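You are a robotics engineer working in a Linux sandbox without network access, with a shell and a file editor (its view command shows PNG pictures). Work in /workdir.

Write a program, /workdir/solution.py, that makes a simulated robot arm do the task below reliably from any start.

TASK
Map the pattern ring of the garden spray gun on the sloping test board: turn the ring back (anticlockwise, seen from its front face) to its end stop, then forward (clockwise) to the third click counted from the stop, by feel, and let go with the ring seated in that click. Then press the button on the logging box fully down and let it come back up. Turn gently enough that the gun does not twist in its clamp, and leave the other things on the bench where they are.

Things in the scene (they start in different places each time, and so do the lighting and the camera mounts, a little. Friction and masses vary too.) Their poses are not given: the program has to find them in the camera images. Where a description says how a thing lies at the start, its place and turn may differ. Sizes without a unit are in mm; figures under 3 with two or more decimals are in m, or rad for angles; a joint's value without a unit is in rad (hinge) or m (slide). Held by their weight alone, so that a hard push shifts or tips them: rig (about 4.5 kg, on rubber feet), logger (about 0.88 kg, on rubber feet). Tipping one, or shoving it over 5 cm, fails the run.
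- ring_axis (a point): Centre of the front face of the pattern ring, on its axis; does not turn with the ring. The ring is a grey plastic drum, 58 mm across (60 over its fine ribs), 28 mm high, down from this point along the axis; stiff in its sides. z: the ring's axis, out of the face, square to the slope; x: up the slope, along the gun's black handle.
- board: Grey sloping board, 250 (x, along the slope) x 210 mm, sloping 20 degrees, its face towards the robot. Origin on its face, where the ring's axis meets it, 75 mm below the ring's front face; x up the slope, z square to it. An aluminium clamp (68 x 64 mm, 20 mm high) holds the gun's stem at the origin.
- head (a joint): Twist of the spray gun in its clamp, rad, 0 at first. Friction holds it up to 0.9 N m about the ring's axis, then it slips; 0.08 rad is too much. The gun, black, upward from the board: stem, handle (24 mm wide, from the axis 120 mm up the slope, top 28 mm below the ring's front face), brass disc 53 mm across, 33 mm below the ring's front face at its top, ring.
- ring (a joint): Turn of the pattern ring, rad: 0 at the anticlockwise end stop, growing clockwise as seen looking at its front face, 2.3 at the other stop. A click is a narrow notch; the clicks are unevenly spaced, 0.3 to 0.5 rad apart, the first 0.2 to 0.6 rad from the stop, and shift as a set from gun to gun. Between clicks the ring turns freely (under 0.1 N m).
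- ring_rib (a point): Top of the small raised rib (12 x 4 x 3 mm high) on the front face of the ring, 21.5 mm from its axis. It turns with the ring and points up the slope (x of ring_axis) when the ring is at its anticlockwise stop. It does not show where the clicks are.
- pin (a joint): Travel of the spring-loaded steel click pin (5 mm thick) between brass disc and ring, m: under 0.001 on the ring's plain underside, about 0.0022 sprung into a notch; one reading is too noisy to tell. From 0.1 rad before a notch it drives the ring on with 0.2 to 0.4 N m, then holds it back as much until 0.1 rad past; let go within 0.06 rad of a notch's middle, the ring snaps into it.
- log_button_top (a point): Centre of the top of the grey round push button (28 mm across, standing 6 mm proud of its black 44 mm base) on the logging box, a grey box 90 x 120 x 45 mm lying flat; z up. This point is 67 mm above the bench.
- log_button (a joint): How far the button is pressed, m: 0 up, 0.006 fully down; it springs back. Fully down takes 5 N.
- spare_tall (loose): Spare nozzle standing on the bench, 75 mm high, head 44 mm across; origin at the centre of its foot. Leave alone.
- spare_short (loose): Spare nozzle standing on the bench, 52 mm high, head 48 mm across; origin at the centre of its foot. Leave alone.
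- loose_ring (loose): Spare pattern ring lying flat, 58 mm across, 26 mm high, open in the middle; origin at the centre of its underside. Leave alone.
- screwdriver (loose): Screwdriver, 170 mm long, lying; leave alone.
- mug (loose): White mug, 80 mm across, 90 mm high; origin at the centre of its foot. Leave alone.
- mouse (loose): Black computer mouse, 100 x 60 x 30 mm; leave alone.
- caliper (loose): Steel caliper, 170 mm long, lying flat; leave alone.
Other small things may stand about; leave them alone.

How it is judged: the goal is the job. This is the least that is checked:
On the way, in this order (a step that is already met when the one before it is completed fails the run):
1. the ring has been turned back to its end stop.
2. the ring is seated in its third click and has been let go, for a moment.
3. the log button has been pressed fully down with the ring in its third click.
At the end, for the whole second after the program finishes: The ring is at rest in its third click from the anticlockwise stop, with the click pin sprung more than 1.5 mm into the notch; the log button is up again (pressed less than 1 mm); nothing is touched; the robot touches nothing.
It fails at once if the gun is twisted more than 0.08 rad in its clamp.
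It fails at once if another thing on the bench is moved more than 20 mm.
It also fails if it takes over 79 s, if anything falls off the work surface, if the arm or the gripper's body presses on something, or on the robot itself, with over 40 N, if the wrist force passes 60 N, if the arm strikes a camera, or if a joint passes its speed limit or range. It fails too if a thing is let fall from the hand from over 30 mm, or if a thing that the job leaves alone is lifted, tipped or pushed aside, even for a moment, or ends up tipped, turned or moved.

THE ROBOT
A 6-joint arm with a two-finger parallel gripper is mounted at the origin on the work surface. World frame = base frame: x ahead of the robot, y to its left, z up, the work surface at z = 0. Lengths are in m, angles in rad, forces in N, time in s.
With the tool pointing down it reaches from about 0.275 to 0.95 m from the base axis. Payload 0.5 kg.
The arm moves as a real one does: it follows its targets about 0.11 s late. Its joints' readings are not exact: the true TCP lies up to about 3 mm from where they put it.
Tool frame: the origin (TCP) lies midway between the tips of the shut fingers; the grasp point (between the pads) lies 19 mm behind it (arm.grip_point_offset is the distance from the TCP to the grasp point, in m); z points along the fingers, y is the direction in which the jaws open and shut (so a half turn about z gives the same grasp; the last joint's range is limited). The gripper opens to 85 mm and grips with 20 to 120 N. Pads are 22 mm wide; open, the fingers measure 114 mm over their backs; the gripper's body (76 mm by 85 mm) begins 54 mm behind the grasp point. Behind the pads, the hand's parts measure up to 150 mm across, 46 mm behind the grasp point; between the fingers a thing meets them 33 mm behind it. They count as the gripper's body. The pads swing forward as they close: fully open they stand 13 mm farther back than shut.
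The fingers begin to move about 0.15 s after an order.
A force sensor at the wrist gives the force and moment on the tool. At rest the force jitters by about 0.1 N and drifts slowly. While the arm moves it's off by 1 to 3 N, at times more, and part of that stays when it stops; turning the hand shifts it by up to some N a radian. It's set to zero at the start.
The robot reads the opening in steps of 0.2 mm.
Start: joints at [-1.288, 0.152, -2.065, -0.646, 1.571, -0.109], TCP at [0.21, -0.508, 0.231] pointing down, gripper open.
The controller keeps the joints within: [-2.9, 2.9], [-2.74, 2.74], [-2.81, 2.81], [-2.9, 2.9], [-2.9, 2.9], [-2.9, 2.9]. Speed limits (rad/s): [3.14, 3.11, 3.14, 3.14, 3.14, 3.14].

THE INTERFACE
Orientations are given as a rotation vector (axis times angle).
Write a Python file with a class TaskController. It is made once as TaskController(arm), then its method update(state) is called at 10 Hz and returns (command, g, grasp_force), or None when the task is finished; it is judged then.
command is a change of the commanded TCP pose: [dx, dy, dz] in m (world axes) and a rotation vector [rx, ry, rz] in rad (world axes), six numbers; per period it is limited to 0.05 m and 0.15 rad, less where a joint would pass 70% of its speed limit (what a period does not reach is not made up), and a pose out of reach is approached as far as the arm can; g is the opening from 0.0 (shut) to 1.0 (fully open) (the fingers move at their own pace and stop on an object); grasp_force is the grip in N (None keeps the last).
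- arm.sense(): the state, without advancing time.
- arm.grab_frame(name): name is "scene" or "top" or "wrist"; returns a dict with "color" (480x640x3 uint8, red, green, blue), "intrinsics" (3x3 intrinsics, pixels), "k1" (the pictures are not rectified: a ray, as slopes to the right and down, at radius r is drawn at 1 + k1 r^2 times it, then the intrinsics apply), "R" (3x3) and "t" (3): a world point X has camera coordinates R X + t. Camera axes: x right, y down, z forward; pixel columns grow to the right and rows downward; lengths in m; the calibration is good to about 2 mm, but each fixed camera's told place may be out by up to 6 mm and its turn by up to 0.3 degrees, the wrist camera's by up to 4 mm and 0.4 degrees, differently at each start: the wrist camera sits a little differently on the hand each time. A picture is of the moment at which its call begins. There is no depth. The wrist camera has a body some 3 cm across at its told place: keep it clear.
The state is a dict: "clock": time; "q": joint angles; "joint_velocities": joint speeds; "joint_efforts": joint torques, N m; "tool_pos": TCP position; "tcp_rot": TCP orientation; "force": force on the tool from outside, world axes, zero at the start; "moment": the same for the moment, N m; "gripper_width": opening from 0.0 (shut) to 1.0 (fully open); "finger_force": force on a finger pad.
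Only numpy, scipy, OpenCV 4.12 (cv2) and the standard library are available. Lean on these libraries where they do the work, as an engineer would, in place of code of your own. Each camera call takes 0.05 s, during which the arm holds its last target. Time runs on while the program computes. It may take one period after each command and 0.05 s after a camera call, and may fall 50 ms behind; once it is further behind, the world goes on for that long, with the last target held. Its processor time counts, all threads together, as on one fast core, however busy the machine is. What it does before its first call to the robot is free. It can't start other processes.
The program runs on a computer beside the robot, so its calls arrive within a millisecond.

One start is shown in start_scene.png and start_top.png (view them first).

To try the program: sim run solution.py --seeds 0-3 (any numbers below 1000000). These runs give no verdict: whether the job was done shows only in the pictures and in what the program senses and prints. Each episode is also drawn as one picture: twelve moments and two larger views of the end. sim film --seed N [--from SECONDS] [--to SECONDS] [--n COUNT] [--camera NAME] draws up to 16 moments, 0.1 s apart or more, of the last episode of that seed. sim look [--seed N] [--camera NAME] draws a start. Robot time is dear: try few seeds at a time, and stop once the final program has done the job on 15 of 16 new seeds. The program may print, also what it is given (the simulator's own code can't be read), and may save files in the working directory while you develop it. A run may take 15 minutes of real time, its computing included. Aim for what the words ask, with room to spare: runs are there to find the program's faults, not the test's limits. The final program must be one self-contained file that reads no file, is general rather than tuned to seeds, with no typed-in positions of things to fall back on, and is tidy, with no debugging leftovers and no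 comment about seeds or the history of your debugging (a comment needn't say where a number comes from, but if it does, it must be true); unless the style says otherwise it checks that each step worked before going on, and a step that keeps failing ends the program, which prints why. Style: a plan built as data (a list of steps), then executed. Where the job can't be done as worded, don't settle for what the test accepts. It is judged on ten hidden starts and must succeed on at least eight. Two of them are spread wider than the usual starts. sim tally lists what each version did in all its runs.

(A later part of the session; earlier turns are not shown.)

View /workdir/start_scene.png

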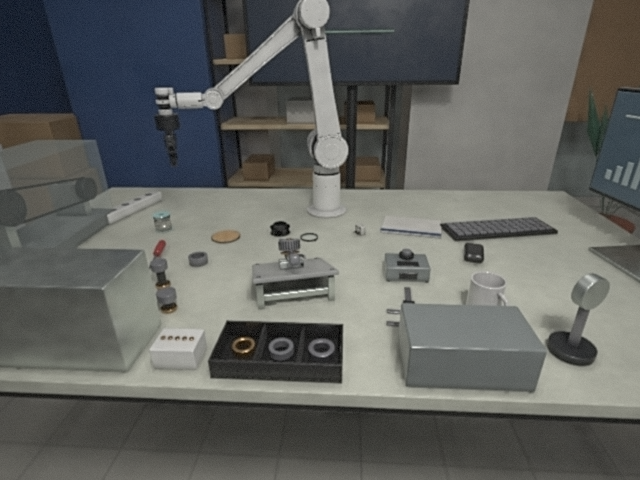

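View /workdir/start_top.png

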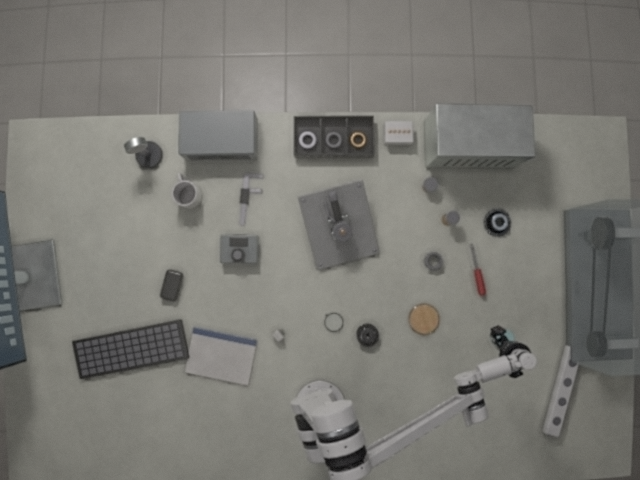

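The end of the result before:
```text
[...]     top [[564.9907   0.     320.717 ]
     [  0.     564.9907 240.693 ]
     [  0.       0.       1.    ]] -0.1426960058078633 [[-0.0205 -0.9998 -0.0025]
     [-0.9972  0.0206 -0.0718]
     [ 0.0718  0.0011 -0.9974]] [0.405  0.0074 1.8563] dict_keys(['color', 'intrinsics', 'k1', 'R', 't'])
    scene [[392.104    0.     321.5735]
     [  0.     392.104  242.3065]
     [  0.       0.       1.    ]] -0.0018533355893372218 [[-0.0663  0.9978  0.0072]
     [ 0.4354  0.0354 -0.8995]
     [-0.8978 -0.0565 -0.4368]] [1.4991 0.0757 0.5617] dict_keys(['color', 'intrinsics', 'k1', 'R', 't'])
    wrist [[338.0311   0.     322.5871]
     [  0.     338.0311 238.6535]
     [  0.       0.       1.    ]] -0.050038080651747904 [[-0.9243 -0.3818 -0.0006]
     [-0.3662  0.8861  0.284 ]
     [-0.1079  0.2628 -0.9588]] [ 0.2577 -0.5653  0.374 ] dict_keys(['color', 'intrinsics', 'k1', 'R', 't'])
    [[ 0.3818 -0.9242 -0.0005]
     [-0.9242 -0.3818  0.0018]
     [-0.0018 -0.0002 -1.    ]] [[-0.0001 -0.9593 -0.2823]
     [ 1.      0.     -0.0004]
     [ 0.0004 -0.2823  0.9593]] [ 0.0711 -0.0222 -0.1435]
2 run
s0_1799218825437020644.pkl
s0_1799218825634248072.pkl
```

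```bash
cd /workdir; python3 -c "
import cv2,numpy as np
ims=[cv2.resize(cv2.imread(f'pics/look_{i}.png')[160:310,200:420],None,fx=3,fy=3,interpolation=cv2.INTER_CUBIC) for i in range(1,7)]
cv2.imwrite('m.png',np.vstack([np.hstack(ims[0:3]),np.hstack(ims[3:6])]))
cv2.imwrite('m2.png',cv2.resize(cv2.imread('start_scene.png')[220:320,230:450],None,fx=6,fy=6,interpolation=cv2.INTER_CUBIC))
"
```

View /workdir/m.png

View /workdir/m2.png

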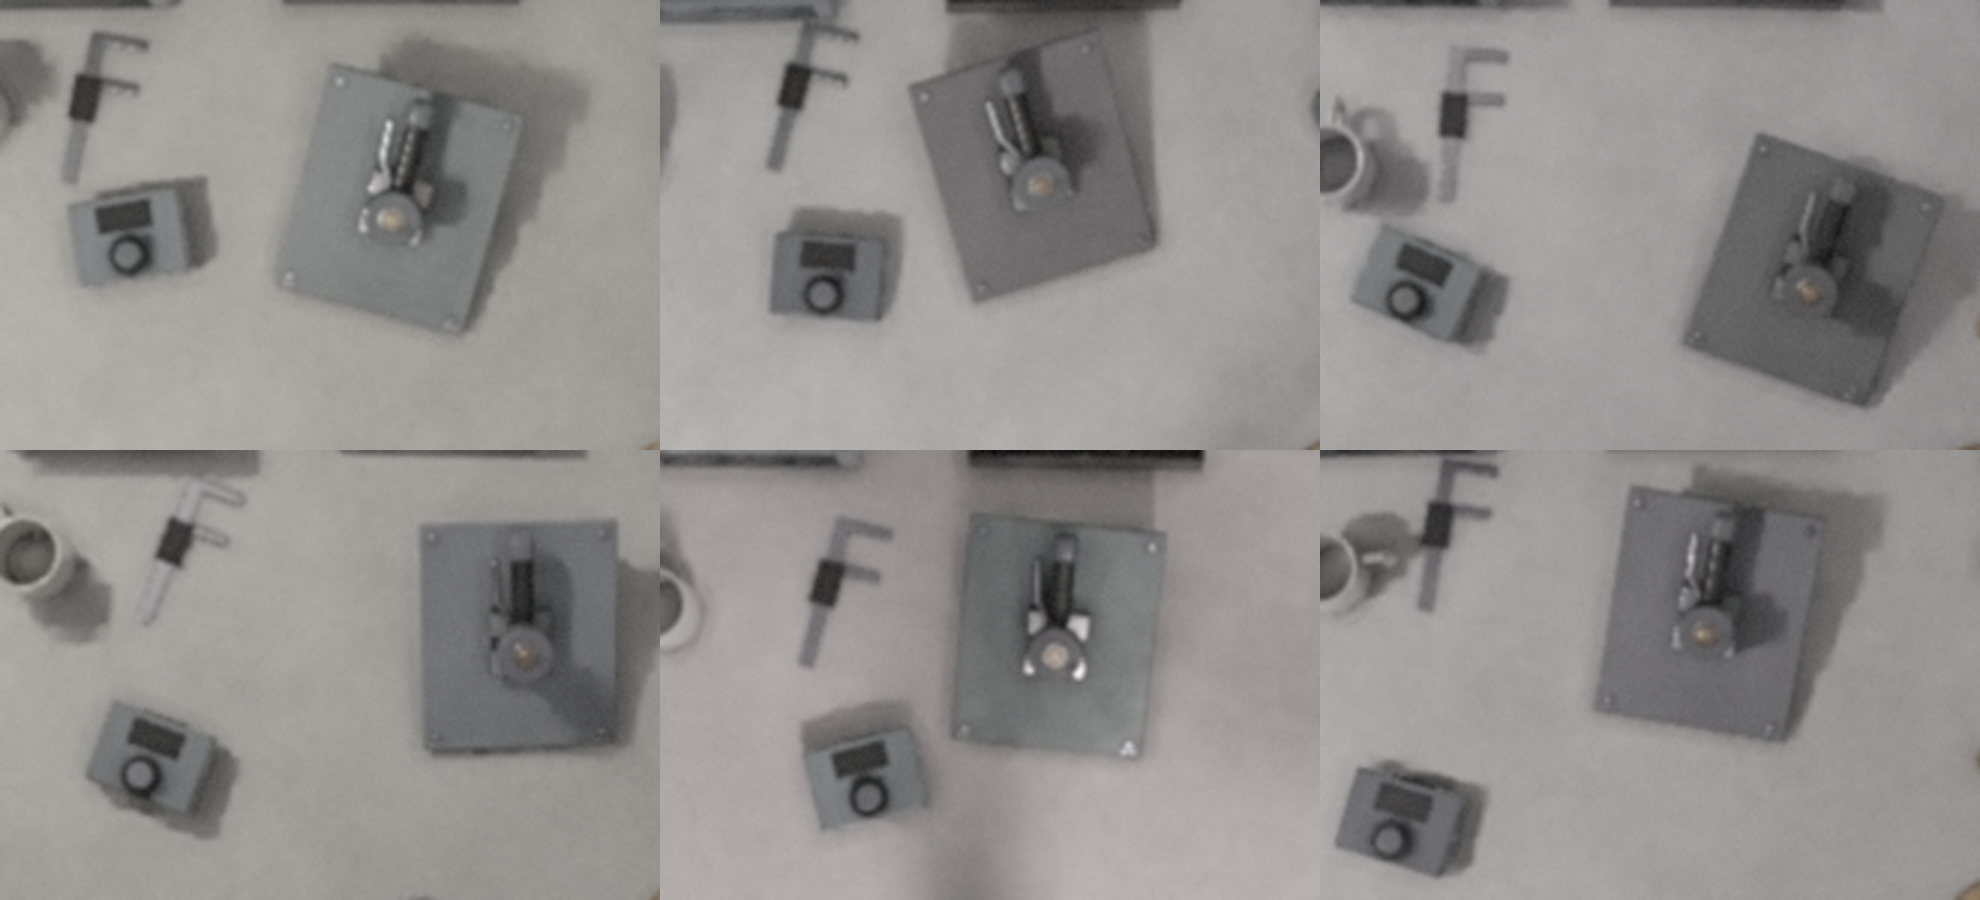

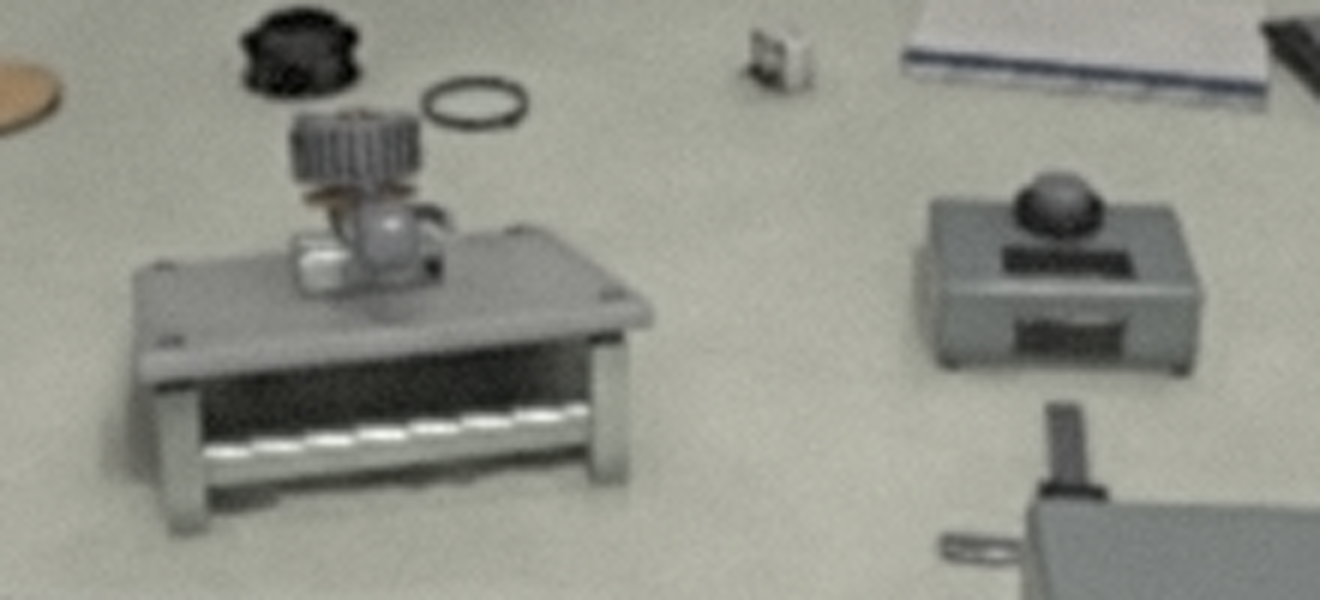

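```bash
cd /workdir; for s in $(seq 6 25); do sim look --seed $s --camera top >/dev/null; done; cat > vis.py <<'E'
import numpy as np, cv2
from scipy.spatial.transform import Rotation as Rot
def project(f,P):
    c=P@f['R'].T+f['t']; s=c[...,:2]/c[...,2:]
    s=s*(1+f['k1']*(s**2).sum(-1,keepdims=True)); K=f['intrinsics']
    return s*[K[0,0],K[1,1]]+K[:2,2]
def sample(img,uv):
    uv=uv.astype(np.float32)
    return cv2.remap(img,uv[...,0],uv[...,1],cv2.INTER_LINEAR,borderMode=cv2.BORDER_REPLICATE)
def gray(f): return cv2.cvtColor(f['color'],cv2.COLOR_RGB2GRAY).astype(np.float32)
def search(f,z,step,half,pattern,yaws):
    xs=np.arange(0.15,1.0,step); ys=np.arange(-0.65,0.65,step)
    X,Y=np.meshgrid(xs,ys,indexing='ij')
    o=np.log(sample(gray(f),project(f,np.dstack([X,Y,np.full_like(X,z)])))+10)
    n=int(half/step); g=np.arange(-n,n+1)*step; U,V=np.meshgrid(g,g,indexing='ij')
    res=[]
    for a in yaws:
        t=pattern(U*np.cos(a)+V*np.sin(a),-U*np.sin(a)+V*np.cos(a)).astype(np.float32)
        m=np.isfinite(t); t=cv2.GaussianBlur(np.nan_to_num(t),(0,0),0.7)
        r=cv2.matchTemplate(o,t,cv2.TM_CCOEFF_NORMED)
        _,s,_,(j,i)=cv2.minMaxLoc(r); res.append((s,xs[i+n],ys[j+n],a))
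    res.sort(reverse=True); b=res[0]
    other=[r[0] for r in res if np.hypot(r[1]-b[1],r[2]-b[2])>0.06]
    return np.array(b),max(other,default=0)
def board(u,v):
    t=np.where((abs(u)<0.1175)&(abs(v)<0.105),-0.5,0.)
    t[(u>0.005)&(u<0.08)&(abs(v)<0.012)]=-1.2
    return t
def logger(u,v):
    t=np.where((abs(u-0.018)<0.045)&(abs(v)<0.06),-0.45,0.)
    r=np.hypot(u,v); t[(r>0.014)&(r<0.022)]=-1.2
    t[(abs(u-0.04)<0.014)&(abs(v)<0.028)]=-1.2
    return t
E
cat > t1.py <<'E'
from vis import *
import pickle,glob,time
np.set_printoptions(precision=3,suppress=True)
st,fr=pickle.load(open(sorted(glob.glob('d/s0*'))[0],'rb')); f=fr['top']
for i in list(range(1,7))+list(range(9,29)):
    f['color']=cv2.imread(f'pics/look_{i}.png')[...,::-1].copy(); t=time.time()
    print(i,search(f,0.07,0.005,0.17,board,np.radians(np.arange(-60,61,4))),search(f,0.055,0.003,0.08,logger,np.radians(np.arange(-180,180,10))),round(time.time()-t,2))
E
python3 t1.py
```

```text
1 (array([ 0.689,  0.615, -0.07 , -0.279]), 0) (array([ 0.821,  0.798,  0.547, -0.524]), 0.801824152469635) 0.09
2 (array([ 0.71 ,  0.615, -0.03 ,  0.209]), 0) (array([ 0.876,  0.492,  0.205, -0.175]), 0.8122513890266418) 0.08
3 (array([ 0.896,  0.51 , -0.145, -0.349]), 0) (array([ 0.839,  0.483,  0.286, -0.524]), 0.8089361786842346) 0.08
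4 (array([ 0.849,  0.595, -0.18 ,  0.07 ]), 0) (array([ 0.816,  0.456,  0.229, -0.524]), 0.8044910430908203) 0.08
5 (array([ 0.677,  0.6  , -0.04 ,  0.   ]), 0.5872898101806641) (array([0.864, 0.435, 0.157, 0.175]), 0.8110488653182983) 0.08
6 (array([ 0.793,  0.625, -0.045, -0.209]), 0) (array([ 0.812,  0.813,  0.559, -1.047]), 0.7843955755233765) 0.08
9 (array([ 0.745,  0.61 , -0.155,  0.14 ]), 0) (array([0.9  , 0.579, 0.19 , 0.175]), 0.8036831021308899) 0.08
10 (array([ 0.723,  0.61 , -0.07 , -0.209]), 0) (array([0.872, 0.831, 0.49 , 2.094]), 0.844745934009552) 0.08
11 (array([0.577, 0.605, 0.02 , 0.209]), 0) (array([ 0.924,  0.525,  0.232, -0.175]), 0.7977350950241089) 0.08
12 (array([ 0.602,  0.62 , -0.085,  0.209]), 0) (array([0.836, 0.51 , 0.25 , 0.175]), 0.8145611882209778) 0.08
13 (array([ 0.575,  0.635, -0.115, -0.279]), 0.5677617788314819) (array([ 0.807,  0.273, -0.128, -2.618]), 0.8062596917152405) 0.08
14 (array([ 0.71 ,  0.57 , -0.1  , -0.349]), 0) (array([ 0.882,  0.408,  0.328, -0.175]), 0.8052073121070862) 0.08
15 (array([ 0.804,  0.565,  0.   , -0.14 ]), 0) (array([ 0.859,  0.501,  0.256, -0.349]), 0.8184930086135864) 0.08
16 (array([ 0.804,  0.63 , -0.02 , -0.07 ]), 0) (array([ 0.84 ,  0.798,  0.529, -0.349]), 0.8066527247428894) 0.08
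17 (array([ 0.894,  0.605, -0.055,  0.209]), 0) (array([0.835, 0.546, 0.319, 0.175]), 0.7971484661102295) 0.08
18 (array([ 0.93 ,  0.59 , -0.105, -0.349]), 0) (array([0.895, 0.498, 0.265, 0.   ]), 0.8016250729560852) 0.08
19 (array([ 0.733,  0.545, -0.095,  0.14 ]), 0) (array([ 0.936,  0.495,  0.148, -0.175]), 0.7950690984725952) 0.08
20 (array([ 0.738,  0.63 , -0.115, -0.14 ]), 0) (array([ 0.81 ,  0.825,  0.526, -0.873]), 0.8081321716308594) 0.08
21 (array([ 0.672,  0.555, -0.03 , -0.279]), 0) (array([ 0.899,  0.528,  0.19 , -0.175]), 0.810236930847168) 0.08
22 (array([ 0.889,  0.525, -0.06 , -0.279]), 0) (array([0.928, 0.42 , 0.304, 0.175]), 0.794614851474762) 0.08
23 (array([ 0.579,  0.62 , -0.075, -0.07 ]), 0.5563063025474548) (array([0.912, 0.465, 0.172, 0.175]), 0.7966006398200989) 0.08
24 (array([ 0.856,  0.6  , -0.06 , -0.209]), 0) (array([0.83 , 0.807, 0.547, 2.269]), 0.8099209666252136) 0.09
25 (array([ 0.922,  0.595, -0.07 ,  0.279]), 0) (array([0.812, 0.825, 0.511, 2.618]), 0.803354799747467) 0.08
26 (array([ 0.925,  0.6  , -0.1  , -0.349]), 0) (array([ 0.862,  0.561,  0.304, -0.175]), 0.8026055097579956) 0.08
27 (array([ 0.888,  0.53 , -0.06 ,  0.14 ]), 0) (array([ 0.843,  0.474,  0.226, -0.524]), 0.8071803450584412) 0.08
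28 (array([ 0.829,  0.57 , -0.155, -0.209]), 0) (array([0.804, 0.489, 0.199, 0.175]), 0.8030933141708374) 0.08
```

```bash
cd /workdir; cat > probe1.py <<'E'
import sys; 
import numpy as np, pickle, time, os
exec(open('/workdir/vis.py').read().replace('ys=np.arange(-0.65,0.65,step)','ys=np.arange(-0.45,0.45,step)'))
np.set_printoptions(precision=4,suppress=True)
DOWN=Rot.from_euler('x',np.pi)
class TaskController:
    def __init__(s,arm): s.arm=arm; s.g=s.run(); s.open=1.; s.rec=[]
    def update(s,st):
        s.st=st
        c=next(s.g,None)
        return None if c is None else (c,s.open,None)
    def move(s,p,R,v=0.3,w=1.0):
        p0=s.st['tool_pos'].copy(); R0=Rot.from_rotvec(s.st['tcp_rot']); d=p-p0; r=(R*R0.inv()).as_rotvec()
        n=max(3,int(np.ceil(15*max(np.linalg.norm(d)/v,np.linalg.norm(r)/w))))
        u=np.linspace(0,1,n+1); u=np.diff(3*u*u-2*u**3)
        for k in u: yield np.r_[d*k,r*k]
        for k in range(5): yield np.zeros(6)
        print(round(s.st['clock'],1),'err',s.st['tool_pos']-p,(Rot.from_rotvec(s.st['tcp_rot'])*R.inv()).as_rotvec(),s.st['q'],s.st['force'],s.st['moment'])
    def snap(s,tag):
        s.rec.append((tag,s.arm.sense(),s.arm.grab_frame('wrist')))
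    def run(s):
        top=s.arm.grab_frame('top'); s.rec.append(('top',s.st,top)); s.rec.append(('scene',s.st,s.arm.grab_frame('scene')))
        b,_=search(top,0.07,0.005,0.17,board,np.radians(np.arange(-60,61,3)))
        l,_=search(top,0.055,0.003,0.08,logger,np.radians(np.arange(-60,60,10)))
        print(b,l)
        B=Rot.from_euler('z',b[3])*Rot.from_euler('y',-np.radians(20))
        c=np.array([b[1],b[2],0.07])+B.apply([-0.02,0,0.075])
        for h,a in((0.13,-1.0),(0.13,0),(0.06,0),(0.06,-1.2),(0.06,1.2)):
            yield from s.move(c+B.apply([0,0,h]),B*Rot.from_euler('z',a)*DOWN)
            s.snap('ring'); yield np.zeros(6)
        yield from s.move(c+B.apply([0,0,0.13]),B*Rot.from_euler('z',1.2)*DOWN)
        for h,a in((0.2,0.4),(0.12,0.4),(0.12,-0.8)):
            yield from s.move(np.array([l[1],l[2],h]),Rot.from_euler('z',a)*DOWN)
            s.snap('log'); yield np.zeros(6)
        s.open=0
        for k in range(12): yield np.zeros(6)
        s.snap('shut')
        pickle.dump((b,l,s.rec),open(f'/workdir/d/p1_{time.time_ns()}.pkl','wb'))
E
sim run probe1.py --seeds 0-1; python3 -c "
import pickle,glob,cv2,numpy as np
for k,p in enumerate(sorted(glob.glob('d/p1*'))):
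    ims=[r[2]['color'][...,::-1] for r in pickle.load(open(p,'rb'))[2][2:]]
    cv2.imwrite(f'm{k}.png',np.vstack([np.hstack(ims[i:i+3]) for i in (0,3,6)]))
"
```

View /workdir/m0.png

View /workdir/m1.png

```text
seed 0: ran (22.95 s)
  peaks (forces smoothed over 0.04 s; joint_speed as a share of its limit): {'wrist_N': 1.8, 'joint_speed': 0.32}
  printed:
    [ 0.689   0.61   -0.07   -0.2618] [0.7912 0.534  0.24   0.1745]
    3.4 err [ 0.     -0.0006  0.0007] [-0.0016 -0.0005 -0.0008] [-0.1946  0.0421 -2.3206 -1.141   1.5461  1.0634] [ 0.1561  0.041  -0.2197] [0.0644 0.2154 0.0034]
    5.7 err [ 0.0003 -0.      0.0003] [-0.0005 -0.0006  0.0001] [-0.1939  0.0434 -2.3204 -1.142   1.5473  0.0635] [-1.0411 -0.212  -0.2366] [ 0.0543  0.2555 -0.0014]
    6.7 err [-0.0003  0.0009 -0.0007] [0.0003 0.0013 0.0015] [-0.1962  0.2515 -2.3203 -1.3481  1.5489  0.0603] [-0.4684  0.2023 -0.1703] [0.0596 0.2398 0.0145]
    9.2 err [-0.0003 -0.0001 -0.0001] [ 0.0003  0.0002 -0.0003] [-0.198   0.2505 -2.3203 -1.3481  1.5492  1.2603] [-0.0344  0.0597 -0.0005] [0.0563 0.213  0.0001]
    13.6 err [ 0.0003 -0.0003  0.0005] [-0.0004 -0.0018 -0.0003] [-0.198   0.2505 -2.3194 -1.3493  1.5489 -1.1398] [-1.2472 -1.2462 -0.2736] [ 0.0205  0.2569 -0.0087]
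    14.7 err [-0.0002 -0.0001 -0.0001] [-0.0002  0.     -0.    ] [-0.1945  0.043  -2.3219 -1.1425  1.5476 -1.1368] [-1.1309 -1.4052 -0.5664] [ 0.0168  0.2582 -0.0087]
    16.6 err [-0.0004  0.0003 -0.0008] [0.0006 0.0013 0.0004] [ 0.3202  0.2743 -2.0074 -0.7099  1.5718 -0.0802] [-1.3036 -0.4565 -0.0807] [-0.0171  0.0406  0.0185]
    17.7 err [ 0.0001  0.0006 -0.0007] [0.0007 0.0014 0.0004] [ 0.3202  0.424  -2.0623 -0.9143  1.5719 -0.0802] [-1.7691 -0.8523 -0.6757] [-0.0424  0.0527  0.0147]
    20.2 err [-0.0001  0.0001  0.0003] [-0.0004 -0.0006  0.0004] [ 0.3202  0.4215 -2.0637 -0.9148  1.5702  1.1198] [-0.4523  0.3193  0.0606] [0.0082 0.0155 0.0089]
seed 1: ran (23.15 s)
  peaks (forces smoothed over 0.04 s; joint_speed as a share of its limit): {'wrist_N': 1.8, 'joint_speed': 0.44}
  printed:
    [ 0.7149  0.61   -0.015   0.2094] [ 0.8774  0.486   0.222  -0.1745]
    3.5 err [ 0.0001 -0.0006  0.0009] [-0.0014 -0.0016 -0.0008] [-0.2404  0.0277 -2.32   -1.0956  1.7189  0.5746] [0.0492 0.6391 0.0604] [-0.0476  0.2079  0.0044]
    5.8 err [ 0.0002 -0.0001  0.0002] [-0.0007 -0.0004  0.    ] [-0.2395  0.0291 -2.3199 -1.0956  1.7192 -0.4253] [0.0683 1.0705 0.3991] [-0.0437  0.2072  0.0153]
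    6.8 err [0.0004 0.0001 0.    ] [ 0.0005 -0.0003  0.0006] [-0.2177  0.2365 -2.322  -1.3078  1.7137 -0.4046] [ 0.3023  1.0909 -0.026 ] [-0.046   0.2121  0.0219]
    9.3 err [-0.0002  0.0001 -0.0001] [0.0002 0.0001 0.    ] [-0.2177  0.2357 -2.3235 -1.3082  1.7132  0.7959] [-0.0123  0.2149  0.1759] [-0.0456  0.2227  0.0048]
    13.7 err [-0.0002  0.     -0.0001] [ 0.      0.0002 -0.    ] [-0.2177  0.2357 -2.3235 -1.3081  1.7129 -1.6041] [-0.3362  1.3069  0.1843] [-0.0373  0.2132  0.0117]
    14.8 err [-0.0002  0.0002 -0.    ] [-0.0003 -0.0003  0.0003] [-0.2393  0.0288 -2.3209 -1.0961  1.7196 -1.6253] [-0.1852  1.297  -0.1868] [-0.0409  0.2172  0.0145]
    16.9 err [ 0.0003 -0.0007 -0.0002] [-0.0002  0.0002 -0.001 ] [ 0.3147  0.173  -2.139  -0.741   1.5707 -0.0843] [0.0701 1.0556 0.0672] [ 0.0121 -0.0128  0.005 ]
    17.9 err [ 0.0004  0.0003 -0.0002] [-0.0001  0.0003  0.0002] [ 0.3163  0.3415 -2.1992 -0.9696  1.5708 -0.0839] [0.4625 1.5709 0.1585] [0.0046 0.0026 0.0219]
    20.4 err [-0.0003  0.0001 -0.    ] [0.0002 0.0002 0.0002] [ 0.3163  0.3399 -2.2011 -0.97    1.571   1.1161] [ 0.2621  0.3155 -0.2456] [0.0029 0.0088 0.009 ]
seed 0 drawn, picture: /workdir/pics/film_4_0.png
seed 1 drawn, picture: /workdir/pics/film_4_1.png
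2 run
```

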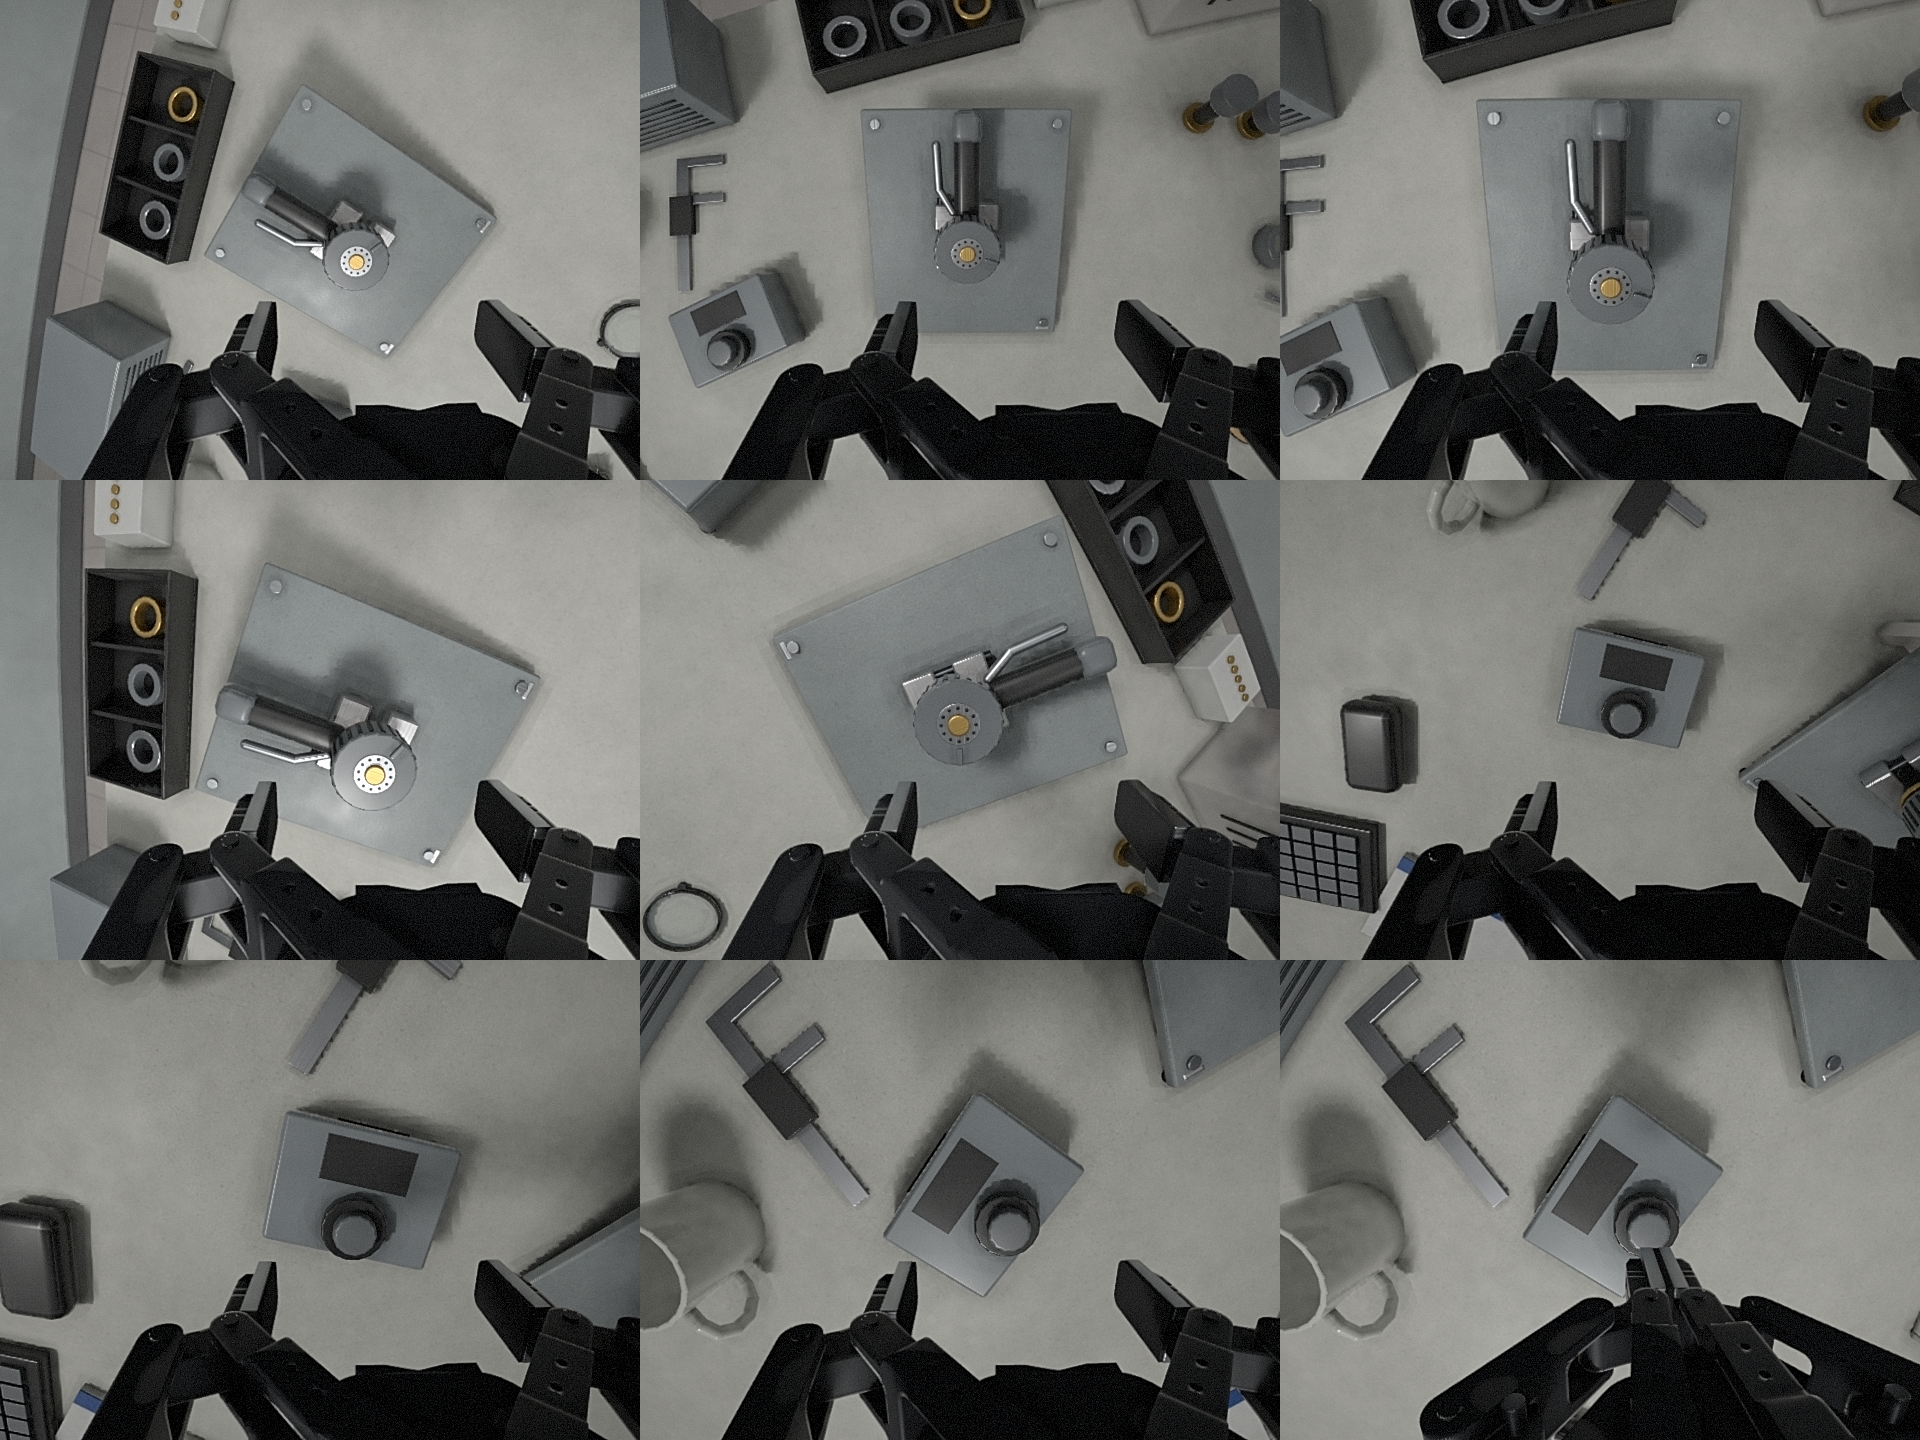

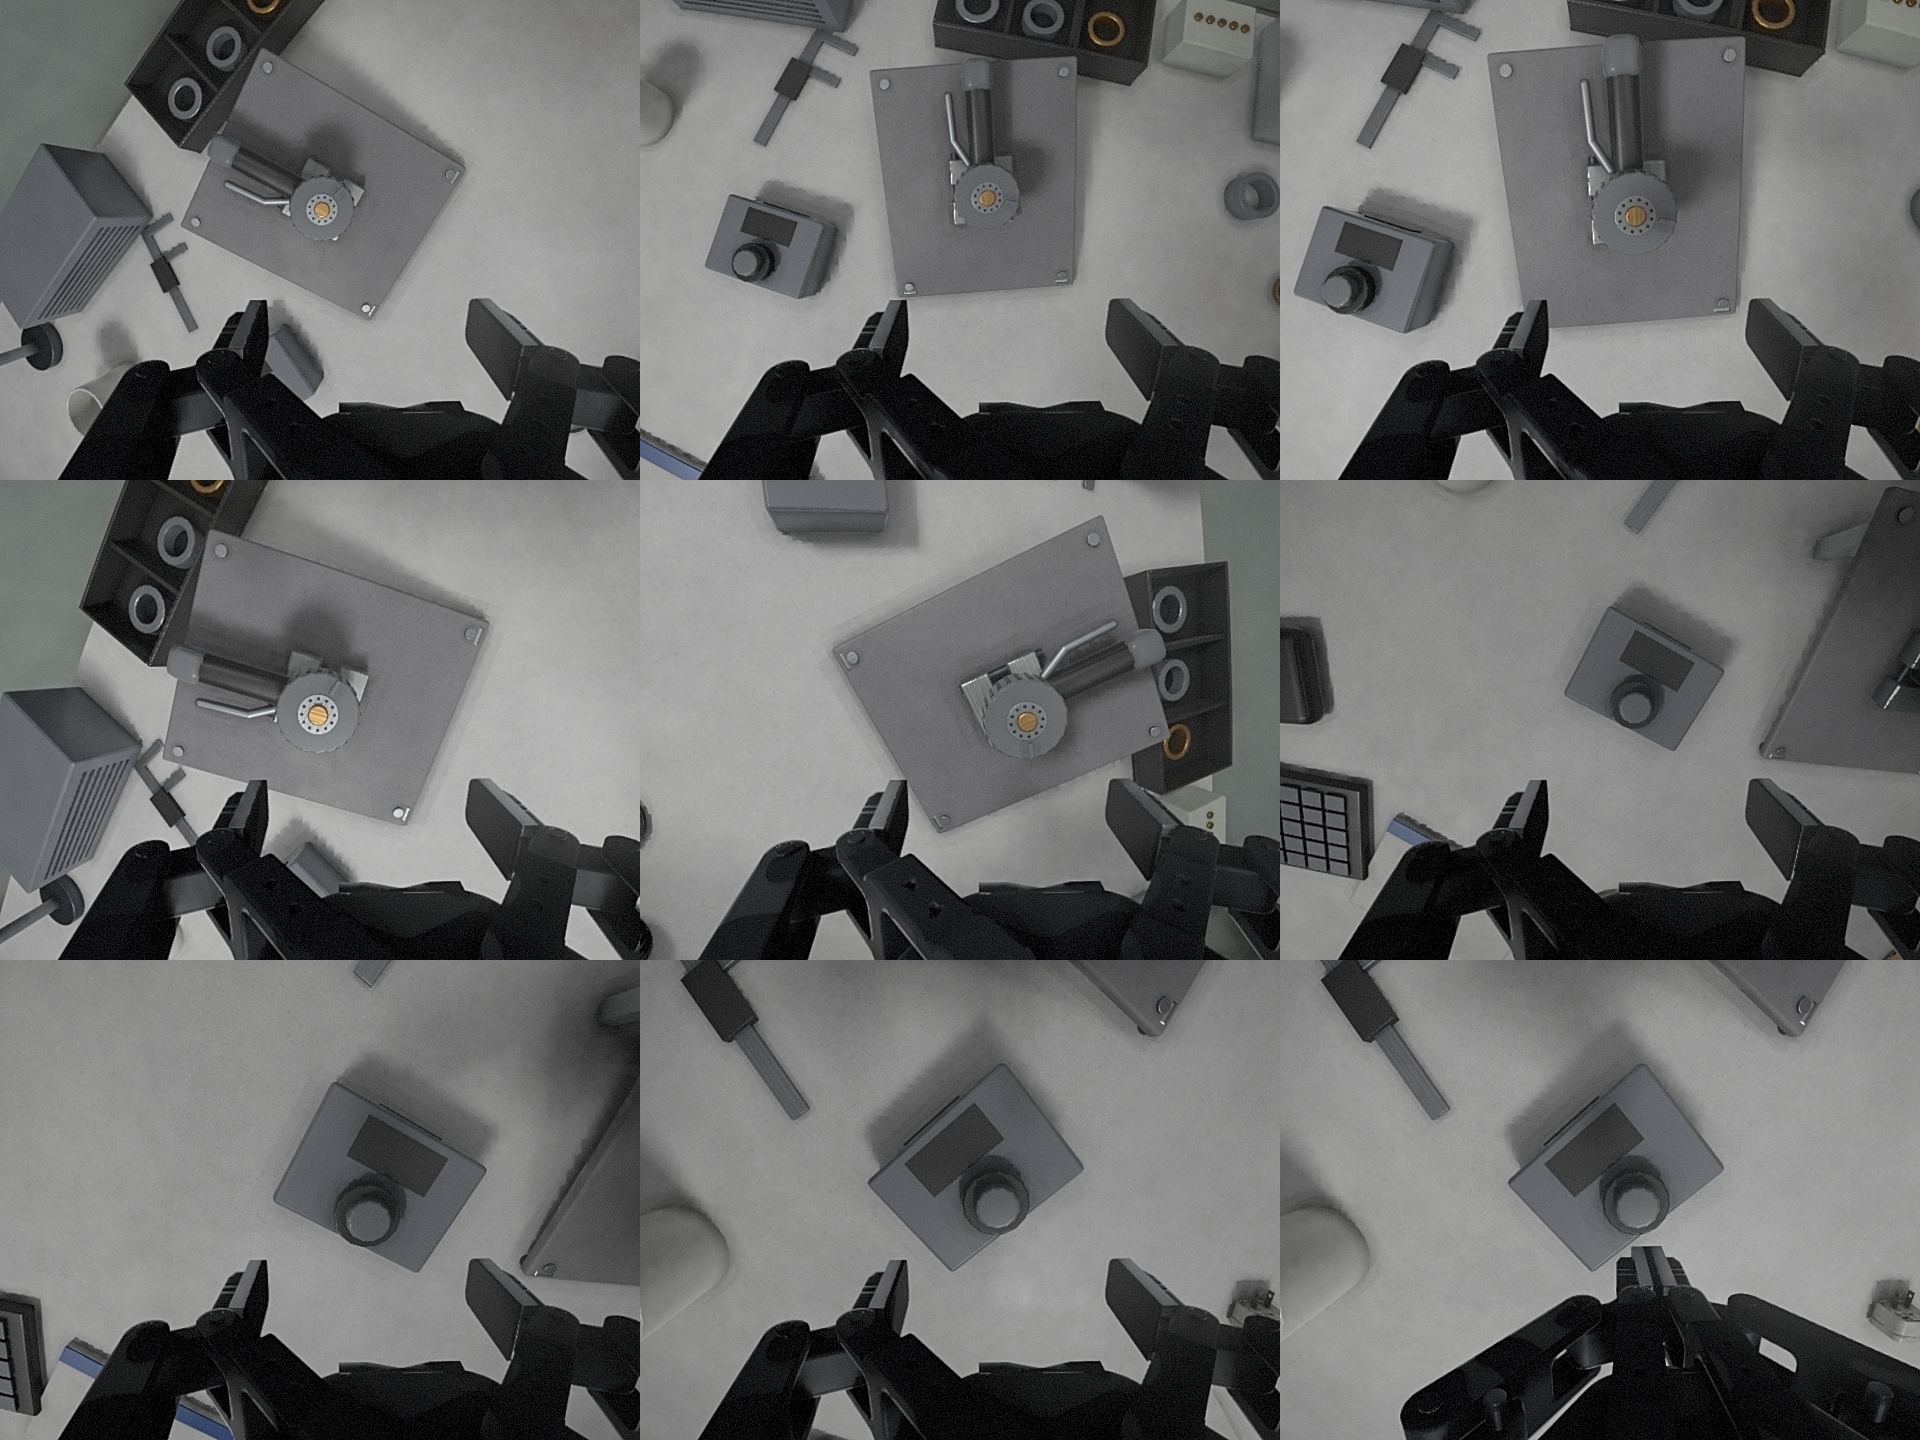

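```bash
cd /workdir; cat > t2.py <<'E'
from vis import *
import pickle,glob
from scipy.optimize import least_squares
from scipy.ndimage import gaussian_filter1d
np.set_printoptions(precision=4,suppress=True,linewidth=150)
def brass(f):
    c=cv2.GaussianBlur(f['color'].astype(np.float32),(0,0),1)
    m=((c[...,0]-c[...,2])/(c[...,0]+10)>0.22).astype(np.uint8)
    n,l,s,ce=cv2.connectedComponentsWithStats(m)
    k=min((i for i in range(1,n) if s[i,4]>60),key=lambda i:np.hypot(*(ce[i]-[330,250])))
    return ce[k],s[k]
def corr(f,st,c):
    T=Rot.from_rotvec(st['tcp_rot']); C=-f['R'].T@f['t']+T.apply(c[:3]); R=Rot.from_rotvec(c[3:]).as_matrix()@f['R']
    return dict(f,R=R,t=-R@C)
for k,p in enumerate(sorted(glob.glob('d/p1*'))):
    b,l,rec=pickle.load(open(p,'rb')); V=[r[1:] for r in rec if r[0]=='ring']
    uv=[brass(f)[0] for s,f in V]; print([brass(f)[1][2:] for s,f in V])
    def res(x): return np.r_[np.concatenate([project(corr(f,s,x[3:]),x[:3])-u for (s,f),u in zip(V,uv)])/0.4,x[3:6]/0.003,x[6:]/0.005]
    r=least_squares(res,np.r_[b[1:3],0.14,np.zeros(6)]); print(r.x,r.fun)
    x=np.r_[r.x[:3],b[3],r.x[3:],0.135,-0.115,0.105,0.002]
    def B(x): return Rot.from_euler('z',x[3])*Rot.from_euler('y',-np.radians(20))
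    def edges(x):
        u=np.linspace(0.08,0.92,20); a,bb,w=x[10],x[10]-0.25,0.105
        cs=np.array([[a,w],[a,-w],[bb,-w],[bb,w]]); P=[];N=[]
        for i in range(4):
            d=cs[(i+1)%4]-cs[i]; P.append(cs[i]+u[:,None]*d); N.append(np.tile(np.array([-d[1],d[0]])/np.linalg.norm(d),(20,1)))
        P=np.c_[np.vstack(P),np.full(80,-0.075)];N=np.c_[np.vstack(N),np.zeros(80)]
        return x[:3]+B(x).apply(P),B(x).apply(N)
    for reach in (0.025,0.008,0.003,0.003):
        obs=[]
        for s,f in V:
            P,N=edges(x); d=np.arange(-reach,reach,0.0004); g=corr(f,s,x[4:10]); U=project(g,P[:,None]+d[:,None]*N[:,None])
            pr=sample(cv2.GaussianBlur(gray(f),(0,0),1),U); gr=np.abs(gaussian_filter1d(pr,1.5,axis=1,order=1)); j=gr.argmax(1)
            n=U[:,-1]-U[:,0]; t=project(g,P+0.002*np.cross(N,B(x).apply([0,0,1])))-project(g,P); n=t[:,::-1]*[1,-1]; n/=np.linalg.norm(n,axis=1)[:,None]
            obs.append((U[np.arange(80),j],n,pr.min(1)>30))
        def res(x):
            P,_=edges(x); o=[]
            for (s,f),u,(e,n,ok) in zip(V,uv,obs):
                g=corr(f,s,x[4:10]); o+=[(project(g,x[:3]+B(x).apply([0,0,x[13]]))-u)/0.4,((project(g,P)-e)*n).sum(1)[ok]]
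            return np.r_[np.concatenate(o),x[4:7]/0.003,x[7:10]/0.005]
        r=least_squares(res,x,loss='cauchy',x_scale=0.01); x=r.x; print(x,np.median(abs(r.fun)))
    g=np.arange(-0.04,0.04,0.00025); X,Y=np.meshgrid(-g,-g,indexing='ij'); ims=[]
    for s,f in V: ims.append(sample(f['color'],project(corr(f,s,x[4:10]),x[:3]+B(x).apply(np.c_[X.ravel(),Y.ravel(),0*X.ravel()]).reshape(*X.shape,3))))
    cv2.imwrite(f'r{k}.png',np.hstack(ims)[...,::-1])
    V=[r[1:] for r in rec if r[0]=='log']; ims=[]
    g=np.arange(-0.1,0.1,0.000625); X,Y=np.meshgrid(-g,-g,indexing='ij')
    for s,f in V: ims.append(sample(f['color'],project(corr(f,s,x[4:10]),np.dstack([X+l[1],Y+l[2],0*X+0.067]))))
    for s,f in V[1:]: ims.append(sample(f['color'],project(corr(f,s,x[4:10]),np.dstack([X+l[1],Y+l[2],0*X+0.049]))))
    cv2.imwrite(f'l{k}.png',np.hstack(ims)[...,::-1]); print('B',x[:3]+B(x).apply([x[10]-0.125,0,-0.075]))
cv2.imwrite('m.png',np.vstack([cv2.imread(n+'.png') for n in ('r0','r1','l0','l1')]))
E
python3 t2.py
```

View /workdir/m.png

```text
[array([ 15,  16, 185], dtype=int32), array([ 17,  17, 216], dtype=int32), array([ 22,  22, 369], dtype=int32), array([ 20,  20, 308], dtype=int32), array([ 23,  23, 411], dtype=int32)]
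[ 0.5534 -0.0359  0.1287  0.0016 -0.0013  0.     -0.0027 -0.0048 -0.0015] [ 0.4734 -0.6176  0.5825  0.2392 -0.1657 -0.3423 -0.4023  0.6433 -0.2674 -0.0518  0.5332 -0.4472  0.002  -0.5456 -0.9596 -0.295 ]
[ 0.555  -0.0354  0.1231 -0.2585  0.0044 -0.003   0.0001  0.002  -0.0082 -0.0006  0.1247 -0.1143  0.105   0.    ] 0.9493988606837779
[ 0.5549 -0.0356  0.1235 -0.261   0.0038 -0.0032  0.0001  0.0005 -0.01    0.0011  0.1252 -0.1143  0.105   0.0007] 0.7187270616012321
[ 0.5548 -0.0356  0.1237 -0.2616  0.0044 -0.0032  0.0002  0.0027 -0.01    0.0007  0.1249 -0.1141  0.105   0.0004] 0.5692280639644837
[ 0.5547 -0.0356  0.1239 -0.2617  0.0047 -0.0032  0.0002  0.0035 -0.0101 -0.0001  0.125  -0.1141  0.105  -0.0001] 0.595524045490567
B [ 0.5794 -0.0422  0.0534]
[array([ 16,  16, 186], dtype=int32), array([ 16,  15, 196], dtype=int32), array([ 21,  21, 338], dtype=int32), array([ 20,  20, 322], dtype=int32), array([ 21,  20, 324], dtype=int32)]
[ 0.5948 -0.0207  0.1283  0.0015  0.0027  0.     -0.0013 -0.0025 -0.    ] [ 0.3093 -0.2204 -0.1569  0.1407  0.0731 -0.0271 -0.1665  0.1226  0.0566 -0.078   0.4962  0.8939  0.0026 -0.2575 -0.4905 -0.0085]
[ 0.5961 -0.0198  0.1246  0.2865  0.0013  0.0022 -0.     -0.0027 -0.0035  0.001   0.1248 -0.0728  0.105   0.0034] 0.2604023073421766
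[ 0.5969 -0.0203  0.1233  0.2801  0.0022  0.0027 -0.     -0.0015 -0.0017 -0.0034  0.1247 -0.0728  0.105   0.0033] 0.21661464963648588
[ 0.5968 -0.0203  0.1234  0.2795  0.0022  0.0027 -0.     -0.0015 -0.0015 -0.0039  0.1246 -0.0728  0.105   0.0034] 0.20748857052847836
[ 0.5968 -0.0203  0.1234  0.2795  0.0021  0.0028 -0.     -0.0016 -0.0014 -0.0036  0.1246 -0.07    0.105   0.0034] 0.21252497971760376
B [ 0.6211 -0.0133  0.0528]
```

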